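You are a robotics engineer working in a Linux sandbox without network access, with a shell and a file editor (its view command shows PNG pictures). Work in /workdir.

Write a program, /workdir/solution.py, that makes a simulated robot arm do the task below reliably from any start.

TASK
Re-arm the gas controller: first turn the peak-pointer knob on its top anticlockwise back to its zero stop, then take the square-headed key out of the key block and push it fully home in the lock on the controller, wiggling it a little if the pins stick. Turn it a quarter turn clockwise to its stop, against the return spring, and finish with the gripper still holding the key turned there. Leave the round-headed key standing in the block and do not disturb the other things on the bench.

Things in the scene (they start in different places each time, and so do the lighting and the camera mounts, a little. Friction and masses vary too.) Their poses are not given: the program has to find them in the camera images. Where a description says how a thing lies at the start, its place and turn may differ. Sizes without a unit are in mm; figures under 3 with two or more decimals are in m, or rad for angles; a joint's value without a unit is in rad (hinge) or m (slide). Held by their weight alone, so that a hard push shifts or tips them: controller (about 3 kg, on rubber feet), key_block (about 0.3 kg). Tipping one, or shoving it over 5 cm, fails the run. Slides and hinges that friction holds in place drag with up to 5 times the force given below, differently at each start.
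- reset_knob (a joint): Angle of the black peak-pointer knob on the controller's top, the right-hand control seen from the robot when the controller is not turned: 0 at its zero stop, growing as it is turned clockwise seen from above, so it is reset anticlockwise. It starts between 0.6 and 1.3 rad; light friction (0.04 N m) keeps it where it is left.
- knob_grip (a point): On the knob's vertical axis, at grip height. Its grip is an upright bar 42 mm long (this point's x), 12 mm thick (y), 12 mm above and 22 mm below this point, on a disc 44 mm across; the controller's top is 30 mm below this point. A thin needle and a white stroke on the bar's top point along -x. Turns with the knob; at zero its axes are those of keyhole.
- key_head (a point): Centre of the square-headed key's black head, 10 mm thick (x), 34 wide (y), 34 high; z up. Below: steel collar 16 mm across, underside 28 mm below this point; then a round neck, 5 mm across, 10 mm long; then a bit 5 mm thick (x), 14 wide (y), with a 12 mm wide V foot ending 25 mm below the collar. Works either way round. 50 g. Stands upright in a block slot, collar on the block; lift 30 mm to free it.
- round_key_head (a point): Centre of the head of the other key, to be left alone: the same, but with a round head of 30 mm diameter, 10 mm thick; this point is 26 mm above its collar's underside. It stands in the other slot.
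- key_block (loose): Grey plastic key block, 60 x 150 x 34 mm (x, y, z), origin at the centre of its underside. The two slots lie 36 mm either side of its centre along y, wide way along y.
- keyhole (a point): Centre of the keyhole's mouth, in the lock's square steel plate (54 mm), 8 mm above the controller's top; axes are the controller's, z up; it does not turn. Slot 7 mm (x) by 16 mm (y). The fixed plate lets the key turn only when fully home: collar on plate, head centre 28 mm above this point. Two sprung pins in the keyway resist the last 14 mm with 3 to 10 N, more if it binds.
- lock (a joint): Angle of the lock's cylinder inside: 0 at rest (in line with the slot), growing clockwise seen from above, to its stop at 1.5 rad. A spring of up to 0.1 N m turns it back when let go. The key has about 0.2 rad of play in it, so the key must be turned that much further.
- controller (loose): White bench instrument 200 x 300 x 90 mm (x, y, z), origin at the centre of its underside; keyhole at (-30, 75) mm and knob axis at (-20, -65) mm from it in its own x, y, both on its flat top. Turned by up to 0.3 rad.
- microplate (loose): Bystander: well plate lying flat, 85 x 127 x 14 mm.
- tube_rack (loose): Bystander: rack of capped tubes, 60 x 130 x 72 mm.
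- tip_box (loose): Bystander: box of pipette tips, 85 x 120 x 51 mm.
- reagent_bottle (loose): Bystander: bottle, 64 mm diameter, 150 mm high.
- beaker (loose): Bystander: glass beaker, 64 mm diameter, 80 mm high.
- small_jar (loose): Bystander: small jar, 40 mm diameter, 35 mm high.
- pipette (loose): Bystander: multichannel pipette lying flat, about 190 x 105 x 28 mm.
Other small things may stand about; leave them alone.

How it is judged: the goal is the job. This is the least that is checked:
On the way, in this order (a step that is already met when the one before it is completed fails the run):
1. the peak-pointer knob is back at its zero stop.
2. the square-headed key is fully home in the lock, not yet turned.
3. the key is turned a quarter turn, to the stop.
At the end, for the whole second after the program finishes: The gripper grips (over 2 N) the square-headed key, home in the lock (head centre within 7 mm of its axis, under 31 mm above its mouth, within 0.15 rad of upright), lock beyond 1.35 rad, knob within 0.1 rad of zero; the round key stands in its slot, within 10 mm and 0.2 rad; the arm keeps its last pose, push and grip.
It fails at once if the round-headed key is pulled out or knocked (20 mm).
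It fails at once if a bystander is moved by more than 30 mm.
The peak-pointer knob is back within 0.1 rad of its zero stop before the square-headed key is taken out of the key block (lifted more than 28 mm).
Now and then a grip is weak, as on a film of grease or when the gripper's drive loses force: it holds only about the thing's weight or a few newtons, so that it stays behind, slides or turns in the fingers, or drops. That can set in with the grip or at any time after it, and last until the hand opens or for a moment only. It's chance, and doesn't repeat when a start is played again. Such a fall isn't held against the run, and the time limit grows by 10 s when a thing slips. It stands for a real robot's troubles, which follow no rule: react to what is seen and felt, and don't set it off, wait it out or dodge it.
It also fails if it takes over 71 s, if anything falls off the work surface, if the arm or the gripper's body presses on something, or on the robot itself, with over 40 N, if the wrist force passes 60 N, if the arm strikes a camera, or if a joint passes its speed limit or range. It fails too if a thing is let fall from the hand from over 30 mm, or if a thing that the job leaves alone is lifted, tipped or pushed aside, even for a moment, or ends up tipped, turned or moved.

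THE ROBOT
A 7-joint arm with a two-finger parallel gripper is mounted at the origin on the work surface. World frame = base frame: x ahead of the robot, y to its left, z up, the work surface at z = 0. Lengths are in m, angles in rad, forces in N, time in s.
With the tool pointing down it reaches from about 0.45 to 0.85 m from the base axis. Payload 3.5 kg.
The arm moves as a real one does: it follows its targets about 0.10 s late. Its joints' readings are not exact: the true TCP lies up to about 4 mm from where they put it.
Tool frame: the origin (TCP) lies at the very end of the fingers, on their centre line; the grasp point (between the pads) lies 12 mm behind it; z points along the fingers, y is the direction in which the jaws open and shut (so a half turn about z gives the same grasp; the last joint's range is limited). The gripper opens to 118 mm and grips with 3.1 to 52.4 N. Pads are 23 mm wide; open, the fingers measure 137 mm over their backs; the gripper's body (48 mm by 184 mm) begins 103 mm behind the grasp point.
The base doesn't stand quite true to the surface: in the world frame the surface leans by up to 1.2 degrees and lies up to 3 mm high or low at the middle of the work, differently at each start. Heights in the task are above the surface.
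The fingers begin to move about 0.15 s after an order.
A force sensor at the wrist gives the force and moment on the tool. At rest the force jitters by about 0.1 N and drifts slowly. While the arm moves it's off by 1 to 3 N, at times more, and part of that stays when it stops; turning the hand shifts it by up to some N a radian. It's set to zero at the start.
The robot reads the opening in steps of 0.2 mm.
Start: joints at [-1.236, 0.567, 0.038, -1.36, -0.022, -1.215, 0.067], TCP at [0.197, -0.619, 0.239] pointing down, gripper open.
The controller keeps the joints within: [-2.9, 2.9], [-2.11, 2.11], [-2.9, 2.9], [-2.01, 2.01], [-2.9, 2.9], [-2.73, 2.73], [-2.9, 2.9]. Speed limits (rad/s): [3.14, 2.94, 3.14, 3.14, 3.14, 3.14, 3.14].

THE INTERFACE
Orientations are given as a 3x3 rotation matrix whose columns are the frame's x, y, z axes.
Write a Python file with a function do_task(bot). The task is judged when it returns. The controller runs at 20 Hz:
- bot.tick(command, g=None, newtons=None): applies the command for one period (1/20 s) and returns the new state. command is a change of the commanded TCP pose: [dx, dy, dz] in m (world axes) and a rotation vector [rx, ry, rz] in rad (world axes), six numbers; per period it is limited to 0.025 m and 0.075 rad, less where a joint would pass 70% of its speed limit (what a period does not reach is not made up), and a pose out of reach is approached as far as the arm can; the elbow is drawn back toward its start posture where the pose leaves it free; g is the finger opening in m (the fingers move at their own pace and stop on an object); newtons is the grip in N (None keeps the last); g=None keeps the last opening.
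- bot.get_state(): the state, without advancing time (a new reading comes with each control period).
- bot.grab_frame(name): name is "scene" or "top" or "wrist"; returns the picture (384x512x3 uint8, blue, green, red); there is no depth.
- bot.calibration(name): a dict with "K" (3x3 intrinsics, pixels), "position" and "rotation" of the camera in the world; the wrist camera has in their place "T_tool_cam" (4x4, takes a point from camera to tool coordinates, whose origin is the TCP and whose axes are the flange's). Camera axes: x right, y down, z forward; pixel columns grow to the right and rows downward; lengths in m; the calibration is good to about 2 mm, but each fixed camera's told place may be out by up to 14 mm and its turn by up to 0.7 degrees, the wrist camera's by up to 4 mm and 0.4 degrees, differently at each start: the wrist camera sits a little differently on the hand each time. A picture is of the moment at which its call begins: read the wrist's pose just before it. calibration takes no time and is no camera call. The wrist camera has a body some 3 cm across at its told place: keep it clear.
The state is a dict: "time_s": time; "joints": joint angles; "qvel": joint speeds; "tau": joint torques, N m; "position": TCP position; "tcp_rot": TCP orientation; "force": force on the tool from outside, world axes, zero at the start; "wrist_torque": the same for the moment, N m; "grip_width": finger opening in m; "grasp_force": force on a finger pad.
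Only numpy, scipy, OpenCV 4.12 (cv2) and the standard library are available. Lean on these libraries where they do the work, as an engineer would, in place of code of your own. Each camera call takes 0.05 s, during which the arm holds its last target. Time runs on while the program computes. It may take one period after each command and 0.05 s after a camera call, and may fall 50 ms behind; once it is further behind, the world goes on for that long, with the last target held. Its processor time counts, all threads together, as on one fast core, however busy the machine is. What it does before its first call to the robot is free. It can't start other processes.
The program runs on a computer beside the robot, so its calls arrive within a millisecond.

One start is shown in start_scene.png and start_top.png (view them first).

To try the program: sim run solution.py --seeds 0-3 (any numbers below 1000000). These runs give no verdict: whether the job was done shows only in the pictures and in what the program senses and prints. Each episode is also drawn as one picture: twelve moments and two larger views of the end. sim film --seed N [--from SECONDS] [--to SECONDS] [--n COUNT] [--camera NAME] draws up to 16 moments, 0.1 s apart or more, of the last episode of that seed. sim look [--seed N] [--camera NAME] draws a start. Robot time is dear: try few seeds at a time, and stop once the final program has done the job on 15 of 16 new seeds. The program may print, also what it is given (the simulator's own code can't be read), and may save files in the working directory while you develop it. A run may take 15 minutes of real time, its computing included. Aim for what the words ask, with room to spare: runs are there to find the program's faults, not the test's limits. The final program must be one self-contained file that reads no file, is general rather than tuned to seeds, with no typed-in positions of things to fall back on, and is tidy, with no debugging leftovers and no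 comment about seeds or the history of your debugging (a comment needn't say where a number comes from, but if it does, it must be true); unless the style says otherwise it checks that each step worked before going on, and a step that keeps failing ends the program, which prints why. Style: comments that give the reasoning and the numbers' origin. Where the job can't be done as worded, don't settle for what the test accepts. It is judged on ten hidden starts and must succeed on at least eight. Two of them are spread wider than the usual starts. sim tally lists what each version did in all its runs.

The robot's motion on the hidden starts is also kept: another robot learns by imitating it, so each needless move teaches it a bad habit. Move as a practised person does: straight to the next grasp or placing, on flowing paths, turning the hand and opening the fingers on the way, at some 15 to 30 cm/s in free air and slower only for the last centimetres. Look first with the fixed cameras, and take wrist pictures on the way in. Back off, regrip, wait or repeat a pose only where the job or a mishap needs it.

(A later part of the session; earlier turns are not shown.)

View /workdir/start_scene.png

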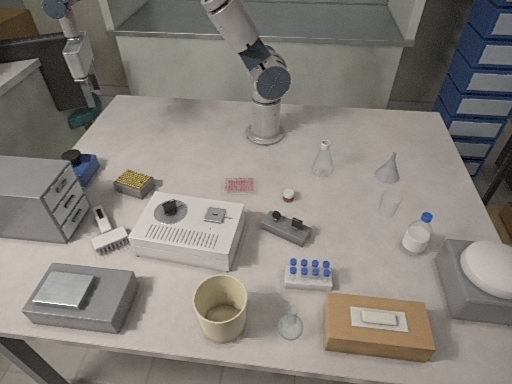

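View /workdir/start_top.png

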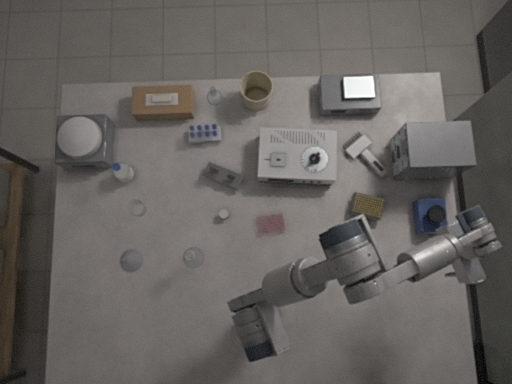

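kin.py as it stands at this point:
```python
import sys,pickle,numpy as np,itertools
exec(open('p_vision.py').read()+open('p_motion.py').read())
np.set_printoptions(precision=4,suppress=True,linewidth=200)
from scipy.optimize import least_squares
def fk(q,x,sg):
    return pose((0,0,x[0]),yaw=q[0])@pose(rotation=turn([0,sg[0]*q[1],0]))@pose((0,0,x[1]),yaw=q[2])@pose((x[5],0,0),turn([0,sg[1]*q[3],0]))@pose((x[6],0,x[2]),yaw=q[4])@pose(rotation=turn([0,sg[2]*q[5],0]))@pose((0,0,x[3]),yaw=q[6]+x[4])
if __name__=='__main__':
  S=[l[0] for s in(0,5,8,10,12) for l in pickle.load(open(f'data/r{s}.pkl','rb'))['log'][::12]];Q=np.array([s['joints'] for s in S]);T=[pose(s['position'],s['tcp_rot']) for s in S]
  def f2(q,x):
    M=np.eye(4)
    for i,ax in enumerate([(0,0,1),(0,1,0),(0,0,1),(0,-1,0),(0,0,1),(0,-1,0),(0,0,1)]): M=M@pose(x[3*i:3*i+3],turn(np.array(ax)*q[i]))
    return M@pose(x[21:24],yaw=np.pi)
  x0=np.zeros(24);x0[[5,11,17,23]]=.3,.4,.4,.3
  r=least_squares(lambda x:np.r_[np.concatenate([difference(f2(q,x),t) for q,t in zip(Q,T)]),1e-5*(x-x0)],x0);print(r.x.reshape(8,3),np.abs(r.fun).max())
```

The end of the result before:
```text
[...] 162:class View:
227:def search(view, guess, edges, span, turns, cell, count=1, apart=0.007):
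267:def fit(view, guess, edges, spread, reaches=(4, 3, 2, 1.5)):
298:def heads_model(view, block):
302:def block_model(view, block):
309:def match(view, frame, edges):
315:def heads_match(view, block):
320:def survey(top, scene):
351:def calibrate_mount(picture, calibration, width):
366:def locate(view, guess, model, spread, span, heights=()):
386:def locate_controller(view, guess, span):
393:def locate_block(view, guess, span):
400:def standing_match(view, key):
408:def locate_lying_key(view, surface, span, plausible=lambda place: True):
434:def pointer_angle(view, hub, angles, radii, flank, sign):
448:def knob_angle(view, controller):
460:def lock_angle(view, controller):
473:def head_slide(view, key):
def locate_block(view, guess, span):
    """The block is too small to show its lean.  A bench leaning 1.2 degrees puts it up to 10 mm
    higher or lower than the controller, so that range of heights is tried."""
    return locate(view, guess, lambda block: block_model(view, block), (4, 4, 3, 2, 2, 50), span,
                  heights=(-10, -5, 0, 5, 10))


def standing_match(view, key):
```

```bash
cd /workdir && cat kin.py | head -40; cat > t9.py <<'E'
import sys,pickle,numpy as np
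exec(open('p_vision.py').read()+open('p_motion.py').read())
np.set_printoptions(precision=1,suppress=True,linewidth=200,floatmode='fixed',sign=' ')
for sd in sys.argv[2:]:
    R=pickle.load(open(f'data/r{sd}.pkl','rb'))
    h=[(t,m) for t,m in R['msg'] if m.startswith('held')]
    if not h: continue
    t0=h[0][0];L=R['log'];i=min(range(len(L)),key=lambda k:abs(L[k][0]['time_s']-t0))
    p0=np.array(L[i][0]['position']);j=i;ex=[]
    while j<len(L)-1 and L[j][0]['position'][2]<p0[2]+.026: ex.append((L[j][0]['position']-p0)[:2]*1000);j+=1
    ex=np.array(ex);k=np.linalg.norm(ex,axis=1).argmax()
    print(sd,h[0][1],'r %.3f'%np.hypot(*p0[:2]),'exc',ex[k],'%.1f'%np.linalg.norm(ex[k]),'t %.2f'%((j-i)*.05),np.round(L[i][0]['joints'],2).tolist())
    if sys.argv[1]=='v':
        for l in L[i-18:j+3]:
            c=coordinates(pose(l[0]['position'],l[0]['tcp_rot']))
            print('  %.2f'%l[0]['time_s'],(l[0]['position']-p0)*1000,'cmd',(l[1]+l[2])[:3]*1000-p0*1000,'dq',(l[0]['joints']-L[i][0]['joints'])*1000,'tau',l[0]['tau'][:6],'w%.0f'%(l[0]['grip_width']*1e3))
E
python3 t9.py n $(seq 3 24); python3 t9.py v 21 22 24
```

```text
import sys,pickle,numpy as np,itertools
exec(open('p_vision.py').read()+open('p_motion.py').read())
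np.set_printoptions(precision=4,suppress=True,linewidth=200)
from scipy.optimize import least_squares
def fk(q,x,sg):
    return pose((0,0,x[0]),yaw=q[0])@pose(rotation=turn([0,sg[0]*q[1],0]))@pose((0,0,x[1]),yaw=q[2])@pose((x[5],0,0),turn([0,sg[1]*q[3],0]))@pose((x[6],0,x[2]),yaw=q[4])@pose(rotation=turn([0,sg[2]*q[5],0]))@pose((0,0,x[3]),yaw=q[6]+x[4])
if __name__=='__main__':
  S=[l[0] for s in(0,5,8,10,12) for l in pickle.load(open(f'data/r{s}.pkl','rb'))['log'][::12]];Q=np.array([s['joints'] for s in S]);T=[pose(s['position'],s['tcp_rot']) for s in S]
  def f2(q,x):
    M=np.eye(4)
    for i,ax in enumerate([(0,0,1),(0,1,0),(0,0,1),(0,-1,0),(0,0,1),(0,-1,0),(0,0,1)]): M=M@pose(x[3*i:3*i+3],turn(np.array(ax)*q[i]))
    return M@pose(x[21:24],yaw=np.pi)
  x0=np.zeros(24);x0[[5,11,17,23]]=.3,.4,.4,.3
  r=least_squares(lambda x:np.r_[np.concatenate([difference(f2(q,x),t) for q,t in zip(Q,T)]),1e-5*(x-x0)],x0);print(r.x.reshape(8,3),np.abs(r.fun).max())
3 held 1.993 0.973 -12.428 r 0.512 exc [ 1.3  1.2] 1.7 t 0.45 [0.66, 0.58, -0.02, -1.97, 0.01, -0.57, -0.56]
4 held 0.125 0.318 -11.157 r 0.651 exc [ 1.9  1.1] 2.2 t 0.45 [0.22, 0.73, 0.28, -1.6, -0.23, -0.86, -0.92]
5 held 1.615 2.652 -12.315 r 0.537 exc [ 3.2  2.8] 4.3 t 0.45 [0.58, 0.57, 0.13, -1.91, -0.1, -0.65, -0.92]
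6 held 1.408 1.219 -12.05 r 0.705 exc [ 3.5  1.6] 3.9 t 0.45 [0.22, 0.82, 0.24, -1.4, -0.19, -0.96, -0.55]
7 held 2.82 1.647 -12.243 r 0.533 exc [ 3.4  2.7] 4.4 t 0.45 [0.51, 0.56, 0.13, -1.94, -0.11, -0.62, -0.46]
8 held 0.161 0.535 -11.207 r 0.615 exc [ 1.7  2.2] 2.8 t 2.15 [0.57, 0.67, 0.26, -1.72, -0.21, -0.78, -1.09]
9 held 1.498 0.748 -11.671 r 0.619 exc [ 3.1  2.0] 3.7 t 0.45 [0.34, 0.7, 0.19, -1.68, -0.17, -0.79, -0.31]
10 held -0.403 2.994 -12.352 r 0.599 exc [ 3.4  2.6] 4.3 t 0.45 [0.44, 0.66, 0.26, -1.75, -0.21, -0.77, -1.42]
11 held 0.371 0.635 -11.26 r 0.536 exc [ 1.9  1.8] 2.6 t 0.45 [0.45, 0.59, 0.18, -1.94, -0.18, -0.62, -1.0]
12 held 0.202 0.224 -11.128 r 0.538 exc [ 1.5  1.8] 2.3 t 0.45 [0.54, 0.58, 0.21, -1.94, -0.22, -0.63, -0.95]
13 held 0.454 0.547 -11.819 r 0.486 exc [-1.9 -0.8] 2.1 t 0.45 [0.5, 0.56, -0.04, -2.0, 0.06, -0.59, -1.26]
14 held 0.385 0.119 -11.914 r 0.433 exc [-3.9 -3.1] 4.9 t 2.80 [0.9, 0.7, -0.63, -2.0, 0.68, -0.64, -1.56]
15 held 2.042 0.829 -11.729 r 0.527 exc [ 2.1  2.2] 3.0 t 0.45 [0.64, 0.57, 0.1, -1.94, -0.07, -0.62, -0.38]
16 held -0.066 0.593 -11.317 r 0.599 exc [ 2.1  1.7] 2.7 t 0.45 [0.3, 0.65, 0.29, -1.77, -0.26, -0.76, -1.45]
17 held 0.029 0.745 -11.318 r 0.577 exc [ 2.1  2.1] 2.9 t 0.45 [0.41, 0.6, 0.29, -1.85, -0.24, -0.7, -1.31]
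18 held 0.76 1.536 -11.787 r 0.546 exc [ 5.0  2.3] 5.5 t 1.05 [0.39, 0.58, 0.19, -1.91, -0.18, -0.65, -0.98]
19 held -0.707 2.553 -12.343 r 0.657 exc [ 2.9  1.5] 3.3 t 0.45 [0.28, 0.73, 0.25, -1.6, -0.22, -0.83, -1.59]
20 held 0.949 0.687 -11.718 r 0.495 exc [-0.4 -0.1] 0.4 t 0.45 [0.56, 0.57, -0.03, -1.99, 0.01, -0.58, -0.88]
21 held 0.327 0.622 -11.478 r 0.652 exc [ 2.5  1.0] 2.7 t 0.45 [0.13, 0.74, 0.23, -1.58, -0.2, -0.85, -1.05]
22 held 1.259 0.358 -12.817 r 0.446 exc [-5.2 -2.8] 5.9 t 0.45 [0.76, 0.63, -0.43, -2.0, 0.46, -0.6, -1.38]
23 held 0.798 1.184 -11.627 r 0.611 exc [ 2.0  2.7] 3.4 t 0.45 [0.62, 0.67, 0.23, -1.74, -0.24, -0.75, -0.85]
24 held 1.964 2.097 -12.544 r 0.679 exc [ 2.6  2.4] 3.6 t 0.45 [0.48, 0.74, 0.25, -1.54, -0.21, -0.86, -0.65]
21 held 0.327 0.622 -11.478 r 0.652 exc [ 2.5  1.0] 2.7 t 0.45 [0.13, 0.74, 0.23, -1.58, -0.2, -0.85, -1.05]
  7.75 [  2.4   1.0  44.7] cmd [  0.9   0.2  42.7] dq [-65.5 -61.2 102.9  10.6 -49.8 -87.5  37.7] tau [ 10.1 -34.3  -6.8   3.2   0.3   1.7] w44
  7.80 [ 2.4 -0.5 42.4] cmd [ 0.5 -0.0 41.0] dq [-61.1 -58.2  95.0   9.5 -49.7 -82.8  36.4] tau [ 10.0 -25.9  -6.5   2.2   2.0   1.9] w44
  7.85 [ 2.4 -0.9 40.0] cmd [ 0.2 -0.1 38.8] dq [-56.6 -55.6  87.4   8.3 -46.7 -76.7  34.9] tau [  9.9 -16.7  -6.5   1.5   1.6   1.9] w44
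  7.90 [ 2.2 -0.7 36.6] cmd [  0.1   0.0  35.1] dq [-51.9 -51.5  80.1   6.3 -43.2 -68.5  33.4] tau [  9.6 -12.8  -6.8   1.4   1.5   1.9] w44
  7.95 [ 2.0 -0.5 31.8] cmd [  0.1   0.1  30.1] dq [-47.3 -45.5  72.9   3.7 -40.5 -58.5  32.0] tau [  9.5 -14.2  -7.1   1.5   1.5   1.9] w44
  8.00 [ 1.6 -0.3 25.8] cmd [  0.1   0.1  24.4] dq [-42.6 -37.8  65.7   0.9 -38.3 -47.6  30.6] tau [  9.3 -18.7  -7.1   1.8   1.5   1.9] w44
  8.05 [ 1.1 -0.2 19.3] cmd [  0.2   0.2  18.5] dq [-38.0 -29.3  58.5  -1.9 -36.3 -36.6  29.2] tau [  9.2 -24.3  -6.9   2.2   1.6   1.8] w44
  8.10 [ 0.6 -0.2 13.1] cmd [  0.2   0.2  12.8] dq [-33.6 -20.8  51.6  -4.1 -34.3 -26.3  27.6] tau [  9.1 -29.5  -6.8   2.5   1.6   1.7] w44
  8.15 [ 0.2 -0.3  7.7] cmd [ 0.3  0.2  7.9] dq [-29.5 -13.4  45.1  -5.8 -32.1 -17.5  25.9] tau [  9.1 -33.6  -6.7   2.6   1.6   1.7] w44
  8.20 [-0.1 -0.3  3.6] cmd [ 0.3  0.3  4.0] dq [-25.7  -7.5  39.2  -6.6 -29.5 -10.6  23.8] tau [  9.1 -35.8  -6.6   2.7   1.6   1.7] w44
  8.25 [-0.2 -0.2  0.9] cmd [ 0.4  0.3  1.4] dq [-22.3  -3.6  33.8  -6.7 -26.6  -5.8  21.5] tau [  9.1 -36.0  -6.7   3.1   1.6   1.6] w44
  8.30 [-0.4 -0.2 -0.5] cmd [ 0.5  0.4  0.0] dq [-19.1  -1.6  28.9  -6.7 -23.4  -3.0  18.9] tau [  9.2 -34.0  -6.8   4.8   1.6   1.6] w44
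  8.35 [-0.7 -0.2 -1.0] cmd [ 0.7  0.5 -0.5] dq [-16.1  -1.0  24.4  -6.7 -19.9  -1.5  16.2] tau [  9.2 -30.7  -7.0   7.2   1.6   1.6] w44
  8.40 [-1.1 -0.2 -1.0] cmd [ 0.9  0.5 -0.5] dq [-13.2  -1.0  20.1  -6.7 -16.5  -0.9  13.4] tau [  9.2 -29.8  -7.1  10.1   1.6   1.6] w44
  8.45 [-1.6 -0.3 -1.1] cmd [ 1.1  0.6 -0.4] dq [-10.4  -1.0  15.9  -6.7 -13.0  -0.5  10.7] tau [  9.2 -28.5  -7.2  13.6   1.6   1.7] w44
  8.50 [-2.1 -0.4 -1.2] cmd [ 1.5  0.7 -0.3] dq [-7.7 -1.0 11.8 -6.7 -9.6 -0.3  8.0] tau [  9.2 -26.3  -7.2  17.8   1.6   1.7] w39
  8.55 [-2.3 -0.4 -1.0] cmd [ 1.9  0.8 -0.2] dq [-5.0 -1.0  7.7 -6.0 -6.2 -0.2  5.3] tau [  9.1 -23.1  -7.2  18.9   1.5   1.7] w30
  8.60 [-1.3 -0.2 -0.5] cmd [ 2.3  0.9 -0.2] dq [-2.4 -0.7  3.8 -3.3 -3.0 -0.2  2.6] tau [  9.0 -23.8  -7.2  17.8   1.6   1.7] w19
  8.65 [ 0.0  0.0  0.0] cmd [ 2.3  0.9 -0.2] dq [ 0.0  0.0  0.0  0.0  0.0  0.0  0.0] tau [  9.3 -25.3  -7.1  16.3   1.8   1.4] w10
  8.70 [ 0.6  0.2  0.0] cmd [ 2.4  0.9 -0.2] dq [ 2.4  0.9 -3.7  2.3  3.5  0.1 -2.6] tau [  9.2 -27.1  -7.3  17.7   1.5   1.6] w10
  8.75 [ 0.9  0.3  0.0] cmd [ 2.4  0.9 -0.3] dq [ 4.8  1.7 -7.4  4.1  6.7  0.1 -5.3] tau [  9.1 -29.1  -7.3  18.1   1.5   1.5] w10
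  8.80 [ 1.3  0.5  0.2] cmd [ 2.4  0.9 -0.2] dq [  7.0   2.1 -10.9   5.9  10.0   0.1  -8.0] tau [  8.9 -33.9  -7.2  18.6   1.5   0.8] w10
  8.85 [ 2.1  0.8  0.8] cmd [ 2.5  1.0  0.8] dq [  9.1   2.0 -14.2   8.1  13.4   0.0 -10.9] tau [  8.9 -53.7  -6.7  18.9   1.6  -1.1] w10
  8.90 [ 2.5  1.0  1.9] cmd [ 2.5  1.0  3.3] dq [ 10.9   1.8 -16.9  11.2  17.2  -2.7 -14.0] tau [  8.9 -79.4  -6.6  19.1   1.7  -2.2] w10
  8.95 [ 1.8  0.9  5.2] cmd [ 2.5  1.0  8.0] dq [ 12.3  -1.6 -19.0  15.3  21.8 -13.0 -17.6] tau [  8.8 -89.9  -6.8  19.8   1.6  -2.3] w10
  9.00 [  1.4   0.8  12.1] cmd [  2.5   0.9  15.1] dq [ 13.3  -9.8 -20.3  20.9  26.8 -28.0 -21.6] tau [  8.8 -87.9  -6.9  20.1   1.6  -2.2] w10
  9.05 [  1.5   0.9  22.3] cmd [  2.5   0.9  24.6] dq [ 14.0 -22.2 -21.1  28.1  32.4 -46.9 -26.0] tau [  8.7 -77.8  -6.9  20.2   1.6  -2.1] w10
  9.10 [  1.9   0.9  34.5] cmd [  2.4   0.9  36.1] dq [ 14.3 -37.1 -21.4  37.0  38.2 -68.8 -30.6] tau [  8.7 -70.6  -7.0  20.3   1.6  -2.1] w10
  9.15 [  2.3   1.0  48.2] cmd [  2.4   0.9  49.1] dq [ 14.5 -53.1 -21.4  47.6  44.1 -93.4 -35.4] tau [  8.7 -64.7  -7.0  20.1   1.6  -2.1] w10
  9.20 [  2.7   1.0  62.4] cmd [  2.4   0.9  62.9] dq [  14.5  -69.3  -21.4   59.4   49.9 -119.3  -40.3] tau [  8.0 -60.3  -7.0  19.3   1.6  -2.0] w10
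22 held 1.259 0.358 -12.817 r 0.446 exc [-5.2 -2.8] 5.9 t 0.45 [0.76, 0.63, -0.43, -2.0, 0.46, -0.6, -1.38]
  8.25 [  2.4   2.9  57.4] cmd [ 0.8 -0.1 52.1] dq [ -81.9 -156.8  133.4    5.4 -231.8  -93.5  213.8] tau [ 13.4 -14.6 -13.1   0.5   1.8   1.7] w44
  8.30 [  2.6   3.2  53.0] cmd [  0.8   0.2  47.9] dq [ -71.7 -144.4  118.9    5.4 -213.4  -84.4  197.5] tau [ 12.3 -14.8 -12.5   0.2   1.9   1.7] w44
  8.35 [  2.6   3.4  49.2] cmd [  0.5   0.4  44.1] dq [ -60.6 -132.7  103.4    5.4 -195.0  -76.3  181.4] tau [  8.5 -12.7 -10.7  -0.0   1.9   1.8] w44
  8.40 [  2.6   3.4  45.4] cmd [  0.2   0.5  40.3] dq [ -50.5 -121.3   89.0    5.4 -176.7  -68.8  164.8] tau [  7.4  -7.9 -10.3  -0.3   2.1   1.8] w44
  8.45 [  2.7   3.7  41.2] cmd [  0.1   0.5  36.2] dq [ -41.8 -109.2   75.9    5.4 -157.1  -60.9  146.5] tau [  8.6  -2.6 -11.3  -0.5   2.2   1.9] w44
  8.50 [  2.8   4.0  36.2] cmd [  0.1   0.5  31.2] dq [ -33.9  -95.4   63.2    5.4 -135.0  -52.3  125.8] tau [  8.9  -2.2 -11.7  -0.7   2.2   1.9] w44
  8.55 [  2.8   4.1  30.6] cmd [  0.1   0.4  25.4] dq [ -26.5  -80.0   50.6    5.4 -111.1  -43.1  103.5] tau [  8.4  -7.1 -11.2  -1.0   2.1   1.8] w44
  8.60 [  2.8   4.1  24.6] cmd [  0.1   0.4  19.5] dq [-19.8 -63.8  38.8   5.4 -86.9 -34.1  81.0] tau [  7.8 -14.7 -10.6  -1.2   1.9   1.8] w44
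  8.65 [  2.7   4.0  18.8] cmd [  0.0   0.4  13.7] dq [-14.3 -48.2  28.6   5.4 -64.2 -25.8  59.9] tau [  7.4 -22.4 -10.3  -1.5   1.7   1.7] w44
  8.70 [  2.6   3.9  13.7] cmd [-0.0  0.3  8.7] dq [-10.0 -34.5  20.5   5.4 -44.5 -18.8  41.7] tau [  7.4 -28.3 -10.3  -1.7   1.6   1.7] w44
  8.75 [ 2.5  3.7  9.6] cmd [-0.1  0.2  4.6] dq [ -6.9 -23.7  14.5   5.4 -29.0 -13.4  27.2] tau [  7.5 -29.3 -10.6  -2.2   1.5   1.8] w44
  8.80 [ 2.1  3.2  6.4] cmd [-0.3 -0.0  1.7] dq [ -4.8 -15.8  10.2   4.3 -17.8  -8.5  16.7] tau [  7.9 -28.0 -11.1  -1.2   1.5   1.6] w44
  8.85 [ 1.4  2.5  4.1] cmd [-0.5 -0.3 -0.2] dq [ -3.4 -10.4   7.0   2.9 -10.3  -5.4   9.6] tau [  8.4 -26.1 -11.5  -0.8   1.5   1.7] w44
  8.90 [ 0.9  1.8  2.7] cmd [-0.6 -0.5 -1.2] dq [-2.4 -6.9  4.5  1.8 -5.5 -3.6  4.8] tau [  8.6 -22.8 -11.5  -0.8   1.6   1.7] w44
  8.95 [ 0.5  1.1  1.8] cmd [-0.6 -0.5 -1.6] dq [-1.5 -4.6  2.4  1.1 -2.4 -2.4  1.9] tau [  8.4 -19.9 -11.2  -0.9   1.6   1.7] w44
  9.00 [ 0.3  0.6  1.2] cmd [-0.6 -0.5 -1.7] dq [-1.0 -3.0  1.0  0.5 -0.7 -1.5  0.4] tau [  8.5 -18.6 -11.0  -1.0   1.6   1.7] w39
  9.05 [ 0.2  0.2  0.7] cmd [-0.6 -0.4 -1.8] dq [-0.6 -1.8  0.4  0.2 -0.1 -0.8  0.0] tau [  8.8 -18.0 -11.3  -1.0   1.6   1.7] w30
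  9.10 [ 0.0  0.0  0.3] cmd [-0.5 -0.3 -1.8] dq [-0.3 -0.8  0.1 -0.0 -0.0 -0.4 -0.0] tau [  8.9 -17.8 -11.6  -1.0   1.6   1.7] w19
  9.15 [ 0.0  0.0  0.0] cmd [-0.5 -0.3 -1.8] dq [ 0.0  0.0  0.0  0.0  0.0  0.0  0.0] tau [  8.8 -17.9 -11.6  -1.0   1.6   1.4] w10
  9.20 [-0.0 -0.0 -0.1] cmd [-0.4 -0.1 -1.6] dq [ 0.3  0.4 -0.3  0.1  0.0  0.1 -0.0] tau [  8.4 -15.8 -11.1  -1.0   1.5   1.6] w10
  9.25 [-0.0 -0.0 -0.1] cmd [-0.4 -0.1 -1.6] dq [ 0.7  0.4 -0.6  0.1  0.0  0.1 -0.0] tau [  8.8 -18.1 -11.5  -0.2   1.3   1.3] w10
  9.30 [-0.1 -0.1 -0.0] cmd [-0.4 -0.0 -1.4] dq [ 1.3  0.5 -1.1  0.0 -0.0  0.1  0.0] tau [ 10.2 -29.5 -12.6   1.3   0.6   0.4] w10
  9.35 [-0.0 -0.3  0.2] cmd [-0.4 -0.1 -0.6] dq [ 2.8  0.5 -2.8 -0.0 -0.0  0.1  1.5] tau [ 12.3 -54.0 -14.2   4.9  -1.1  -2.0] w10
  9.40 [-1.3 -0.7  1.2] cmd [-0.5 -0.1  1.9] dq [ 6.0 -0.6 -6.6 -0.0 -0.6 -4.7  5.8] tau [ 13.7 -74.0 -15.8  11.4  -3.3  -2.7] w10
  9.45 [-4.2 -2.1  4.7] cmd [-0.5 -0.1  6.6] dq [ 11.5  -5.9 -13.4   0.6  -7.5 -18.6  12.3] tau [ 14.6 -81.4 -16.6  17.6  -2.9  -2.1] w10
  9.50 [-5.2 -2.8 11.6] cmd [-0.4 -0.1 13.7] dq [ 19.5 -16.3 -23.6   5.0 -17.5 -37.2  20.9] tau [ 14.5 -75.9 -16.0  17.0  -2.8  -2.1] w10
  9.55 [-4.9 -2.7 21.3] cmd [-0.4 -0.1 23.1] dq [ 29.7 -31.0 -36.4  12.5 -29.0 -59.3  31.8] tau [ 13.9 -69.9 -15.4  16.6  -2.9  -2.3] w10
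  9.60 [-4.5 -2.6 33.1] cmd [-0.4 -0.1 34.6] dq [ 41.8 -48.8 -51.4  22.1 -42.8 -85.7  44.7] tau [ 12.8 -63.7 -14.4  16.8  -2.8  -2.3] w10
  9.65 [-4.1 -2.4 46.2] cmd [-0.4 -0.1 47.6] dq [  55.1  -68.5  -67.3   33.3  -57.9 -115.4   58.9] tau [ 11.0 -56.8 -13.3  17.0  -2.7  -2.2] w10
  9.70 [-3.7 -2.1 60.0] cmd [-0.4 -0.1 61.3] dq [  68.6  -88.9  -83.3   45.8  -73.6 -146.5   73.4] tau [  7.9 -48.9 -12.0  17.0  -2.7  -2.1] w10
24 held 1.964 2.097 -12.544 r 0.679 exc [ 2.6  2.4] 3.6 t 0.45 [0.48, 0.74, 0.25, -1.54, -0.21, -0.86, -0.65]
  8.45 [ 1.5 -0.1 49.5] cmd [  1.9   1.2  49.2] dq [-65.5 -67.5 105.5   6.1 -56.4 -87.8  41.8] tau [  8.7 -27.3  -7.0  18.7   0.5   1.6] w44
  8.50 [  3.0   0.0  47.0] cmd [  2.3   1.7  46.4] dq [-61.8 -62.4  99.4   9.2 -55.6 -84.6  41.8] tau [  8.6 -26.9  -6.7  17.7   2.1   1.7] w44
  8.55 [  3.4   0.5  44.3] cmd [  2.4   2.0  43.8] dq [-58.4 -57.6  93.3  11.8 -50.6 -81.5  39.4] tau [  9.7 -25.5  -6.9  16.7   1.6   1.8] w44
  8.60 [  3.5   0.9  41.2] cmd [  2.4   2.0  40.7] dq [-54.7 -52.9  86.9  12.6 -45.9 -76.4  36.7] tau [ 10.3 -22.9  -7.3  16.1   1.5   1.9] w44
  8.65 [  4.0   1.5  37.5] cmd [  2.3   2.1  36.7] dq [-50.5 -47.7  79.9  12.6 -42.3 -68.8  34.4] tau [ 10.0 -20.5  -7.3  12.0   1.5   2.0] w44
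  8.70 [  4.9   2.3  33.3] cmd [  2.3   2.0  31.7] dq [-45.9 -41.5  72.6  12.6 -39.5 -59.1  32.4] tau [  9.6 -20.0  -7.2   6.6   1.5   1.9] w44
  8.75 [  5.9   3.2  28.4] cmd [  2.2   2.0  26.0] dq [-41.2 -34.4  65.0  12.6 -37.1 -48.2  30.6] tau [  9.3 -22.1  -7.1   0.5   1.5   1.9] w44
  8.80 [  6.3   3.6  22.7] cmd [  2.1   1.9  19.9] dq [-36.5 -26.8  57.5  11.1 -35.1 -36.9  28.8] tau [  9.1 -25.5  -6.9   0.3   1.6   1.7] w44
  8.85 [  5.5   3.3  16.4] cmd [  2.0   1.8  14.1] dq [-31.9 -19.2  50.3   7.5 -32.9 -26.7  27.0] tau [  8.8 -30.0  -6.8   1.9   1.6   1.7] w44
  8.90 [  4.3   2.6  10.6] cmd [ 1.9  1.7  9.1] dq [-27.6 -12.4  43.4   3.9 -30.4 -17.8  25.0] tau [  8.7 -34.2  -6.7   2.7   1.6   1.7] w44
  8.95 [ 3.4  2.1  6.0] cmd [ 1.8  1.7  5.1] dq [-23.7  -6.9  37.2   1.4 -27.7 -10.8  22.7] tau [  8.6 -36.7  -6.6   3.0   1.6   1.7] w44
  9.00 [ 2.7  1.8  3.0] cmd [ 1.7  1.6  2.4] dq [-20.1  -3.2  31.5   0.0 -24.6  -5.9  20.1] tau [  8.7 -37.0  -6.7   2.9   1.6   1.6] w44
  9.05 [ 2.4  1.7  1.4] cmd [ 1.7  1.6  0.9] dq [-16.8  -1.2  26.3  -0.3 -21.1  -3.1  17.3] tau [  8.8 -35.4  -6.8   2.8   1.6   1.6] w44
  9.10 [ 2.1  1.5  0.8] cmd [ 1.7  1.6  0.3] dq [-13.7  -0.5  21.6  -0.3 -17.5  -1.6  14.4] tau [  8.9 -32.2  -7.0   4.1   1.6   1.6] w44
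  9.15 [ 1.6  1.3  0.7] cmd [ 1.7  1.6  0.2] dq [-10.8  -0.5  17.1  -0.3 -13.8  -1.1  11.5] tau [  8.9 -30.4  -7.1   5.9   1.6   1.6] w44
  9.20 [ 1.1  1.0  0.5] cmd [ 1.8  1.7  0.1] dq [ -8.0  -0.5  12.8  -0.3 -10.2  -0.8   8.6] tau [  8.9 -28.9  -7.2   8.3   1.6   1.7] w39
  9.25 [ 0.6  0.7  0.4] cmd [ 2.0  1.8  0.2] dq [-5.2 -0.5  8.4 -0.3 -6.6 -0.7  5.7] tau [  8.9 -26.3  -7.2  11.3   1.6   1.7] w30
  9.30 [ 0.1  0.3  0.3] cmd [ 2.2  2.0  0.2] dq [-2.5 -0.5  4.2 -0.3 -3.0 -0.6  2.9] tau [  8.9 -24.8  -7.2  15.0   1.6   1.7] w19
  9.35 [ 0.0  0.0  0.0] cmd [ 2.2  2.0  0.2] dq [ 0.0  0.0  0.0  0.0  0.0  0.0  0.0] tau [  9.5 -25.7  -6.6  16.9   2.2   1.2] w10
  9.40 [-0.2  0.1 -0.3] cmd [ 2.6  2.2  0.3] dq [ 2.6  0.8 -4.0  1.1  4.0  0.1 -2.6] tau [  9.1 -28.0  -7.2  18.4   1.5   1.3] w10
  9.45 [ 0.2  0.5 -0.2] cmd [ 3.0  2.5  0.4] dq [ 5.1  1.6 -7.9  3.4  7.5  0.1 -5.4] tau [  8.7 -29.9  -7.3  18.6   1.5   1.1] w10
  9.50 [ 1.0  1.1  0.3] cmd [ 3.3  2.7  0.7] dq [  7.4   2.0 -11.6   6.2  10.9   0.1  -8.1] tau [  8.7 -34.9  -7.0  19.0   1.6   0.3] w10
  9.55 [ 2.2  2.0  1.3] cmd [ 3.4  2.7  1.7] dq [  9.6   2.0 -15.0   9.7  14.4   0.1 -11.1] tau [  8.6 -53.2  -6.6  18.9   1.7  -1.7] w10
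  9.60 [ 2.6  2.4  2.7] cmd [ 3.3  2.7  4.3] dq [ 11.4   1.8 -17.8  14.2  18.5  -4.4 -14.3] tau [  8.5 -79.8  -6.6  18.8   1.7  -2.1] w10
  9.65 [ 2.0  2.1  6.1] cmd [ 3.1  2.6  9.2] dq [ 12.9  -1.3 -19.9  19.1  23.4 -15.3 -18.0] tau [  8.4 -91.2  -6.8  19.9   1.6  -2.1] w10
  9.70 [  1.7   1.8  13.0] cmd [  3.0   2.5  16.4] dq [ 13.9  -9.1 -21.3  25.1  28.7 -30.6 -22.1] tau [  8.5 -88.7  -6.8  20.4   1.7  -2.1] w10
  9.75 [  1.8   1.8  23.2] cmd [  2.9   2.4  26.0] dq [ 14.7 -20.9 -22.1  32.8  34.5 -49.1 -26.5] tau [  8.4 -78.4  -6.9  20.3   1.6  -2.1] w10
  9.80 [  2.1   2.1  35.4] cmd [  2.8   2.4  37.4] dq [ 15.1 -35.0 -22.5  42.2  40.5 -70.5 -31.1] tau [  8.5 -70.6  -7.0  20.2   1.6  -2.1] w10
  9.85 [  2.4   2.3  48.7] cmd [  2.8   2.3  50.1] dq [ 15.4 -49.9 -22.6  53.1  46.4 -94.1 -35.8] tau [  8.6 -64.2  -7.2  19.8   1.6  -2.1] w10
  9.90 [  2.7   2.4  62.2] cmd [  2.7   2.2  63.2] dq [  15.6  -64.6  -22.7   64.8   52.2 -118.4  -40.4] tau [  8.1 -59.5  -7.5  18.9   1.6  -2.0] w10
```

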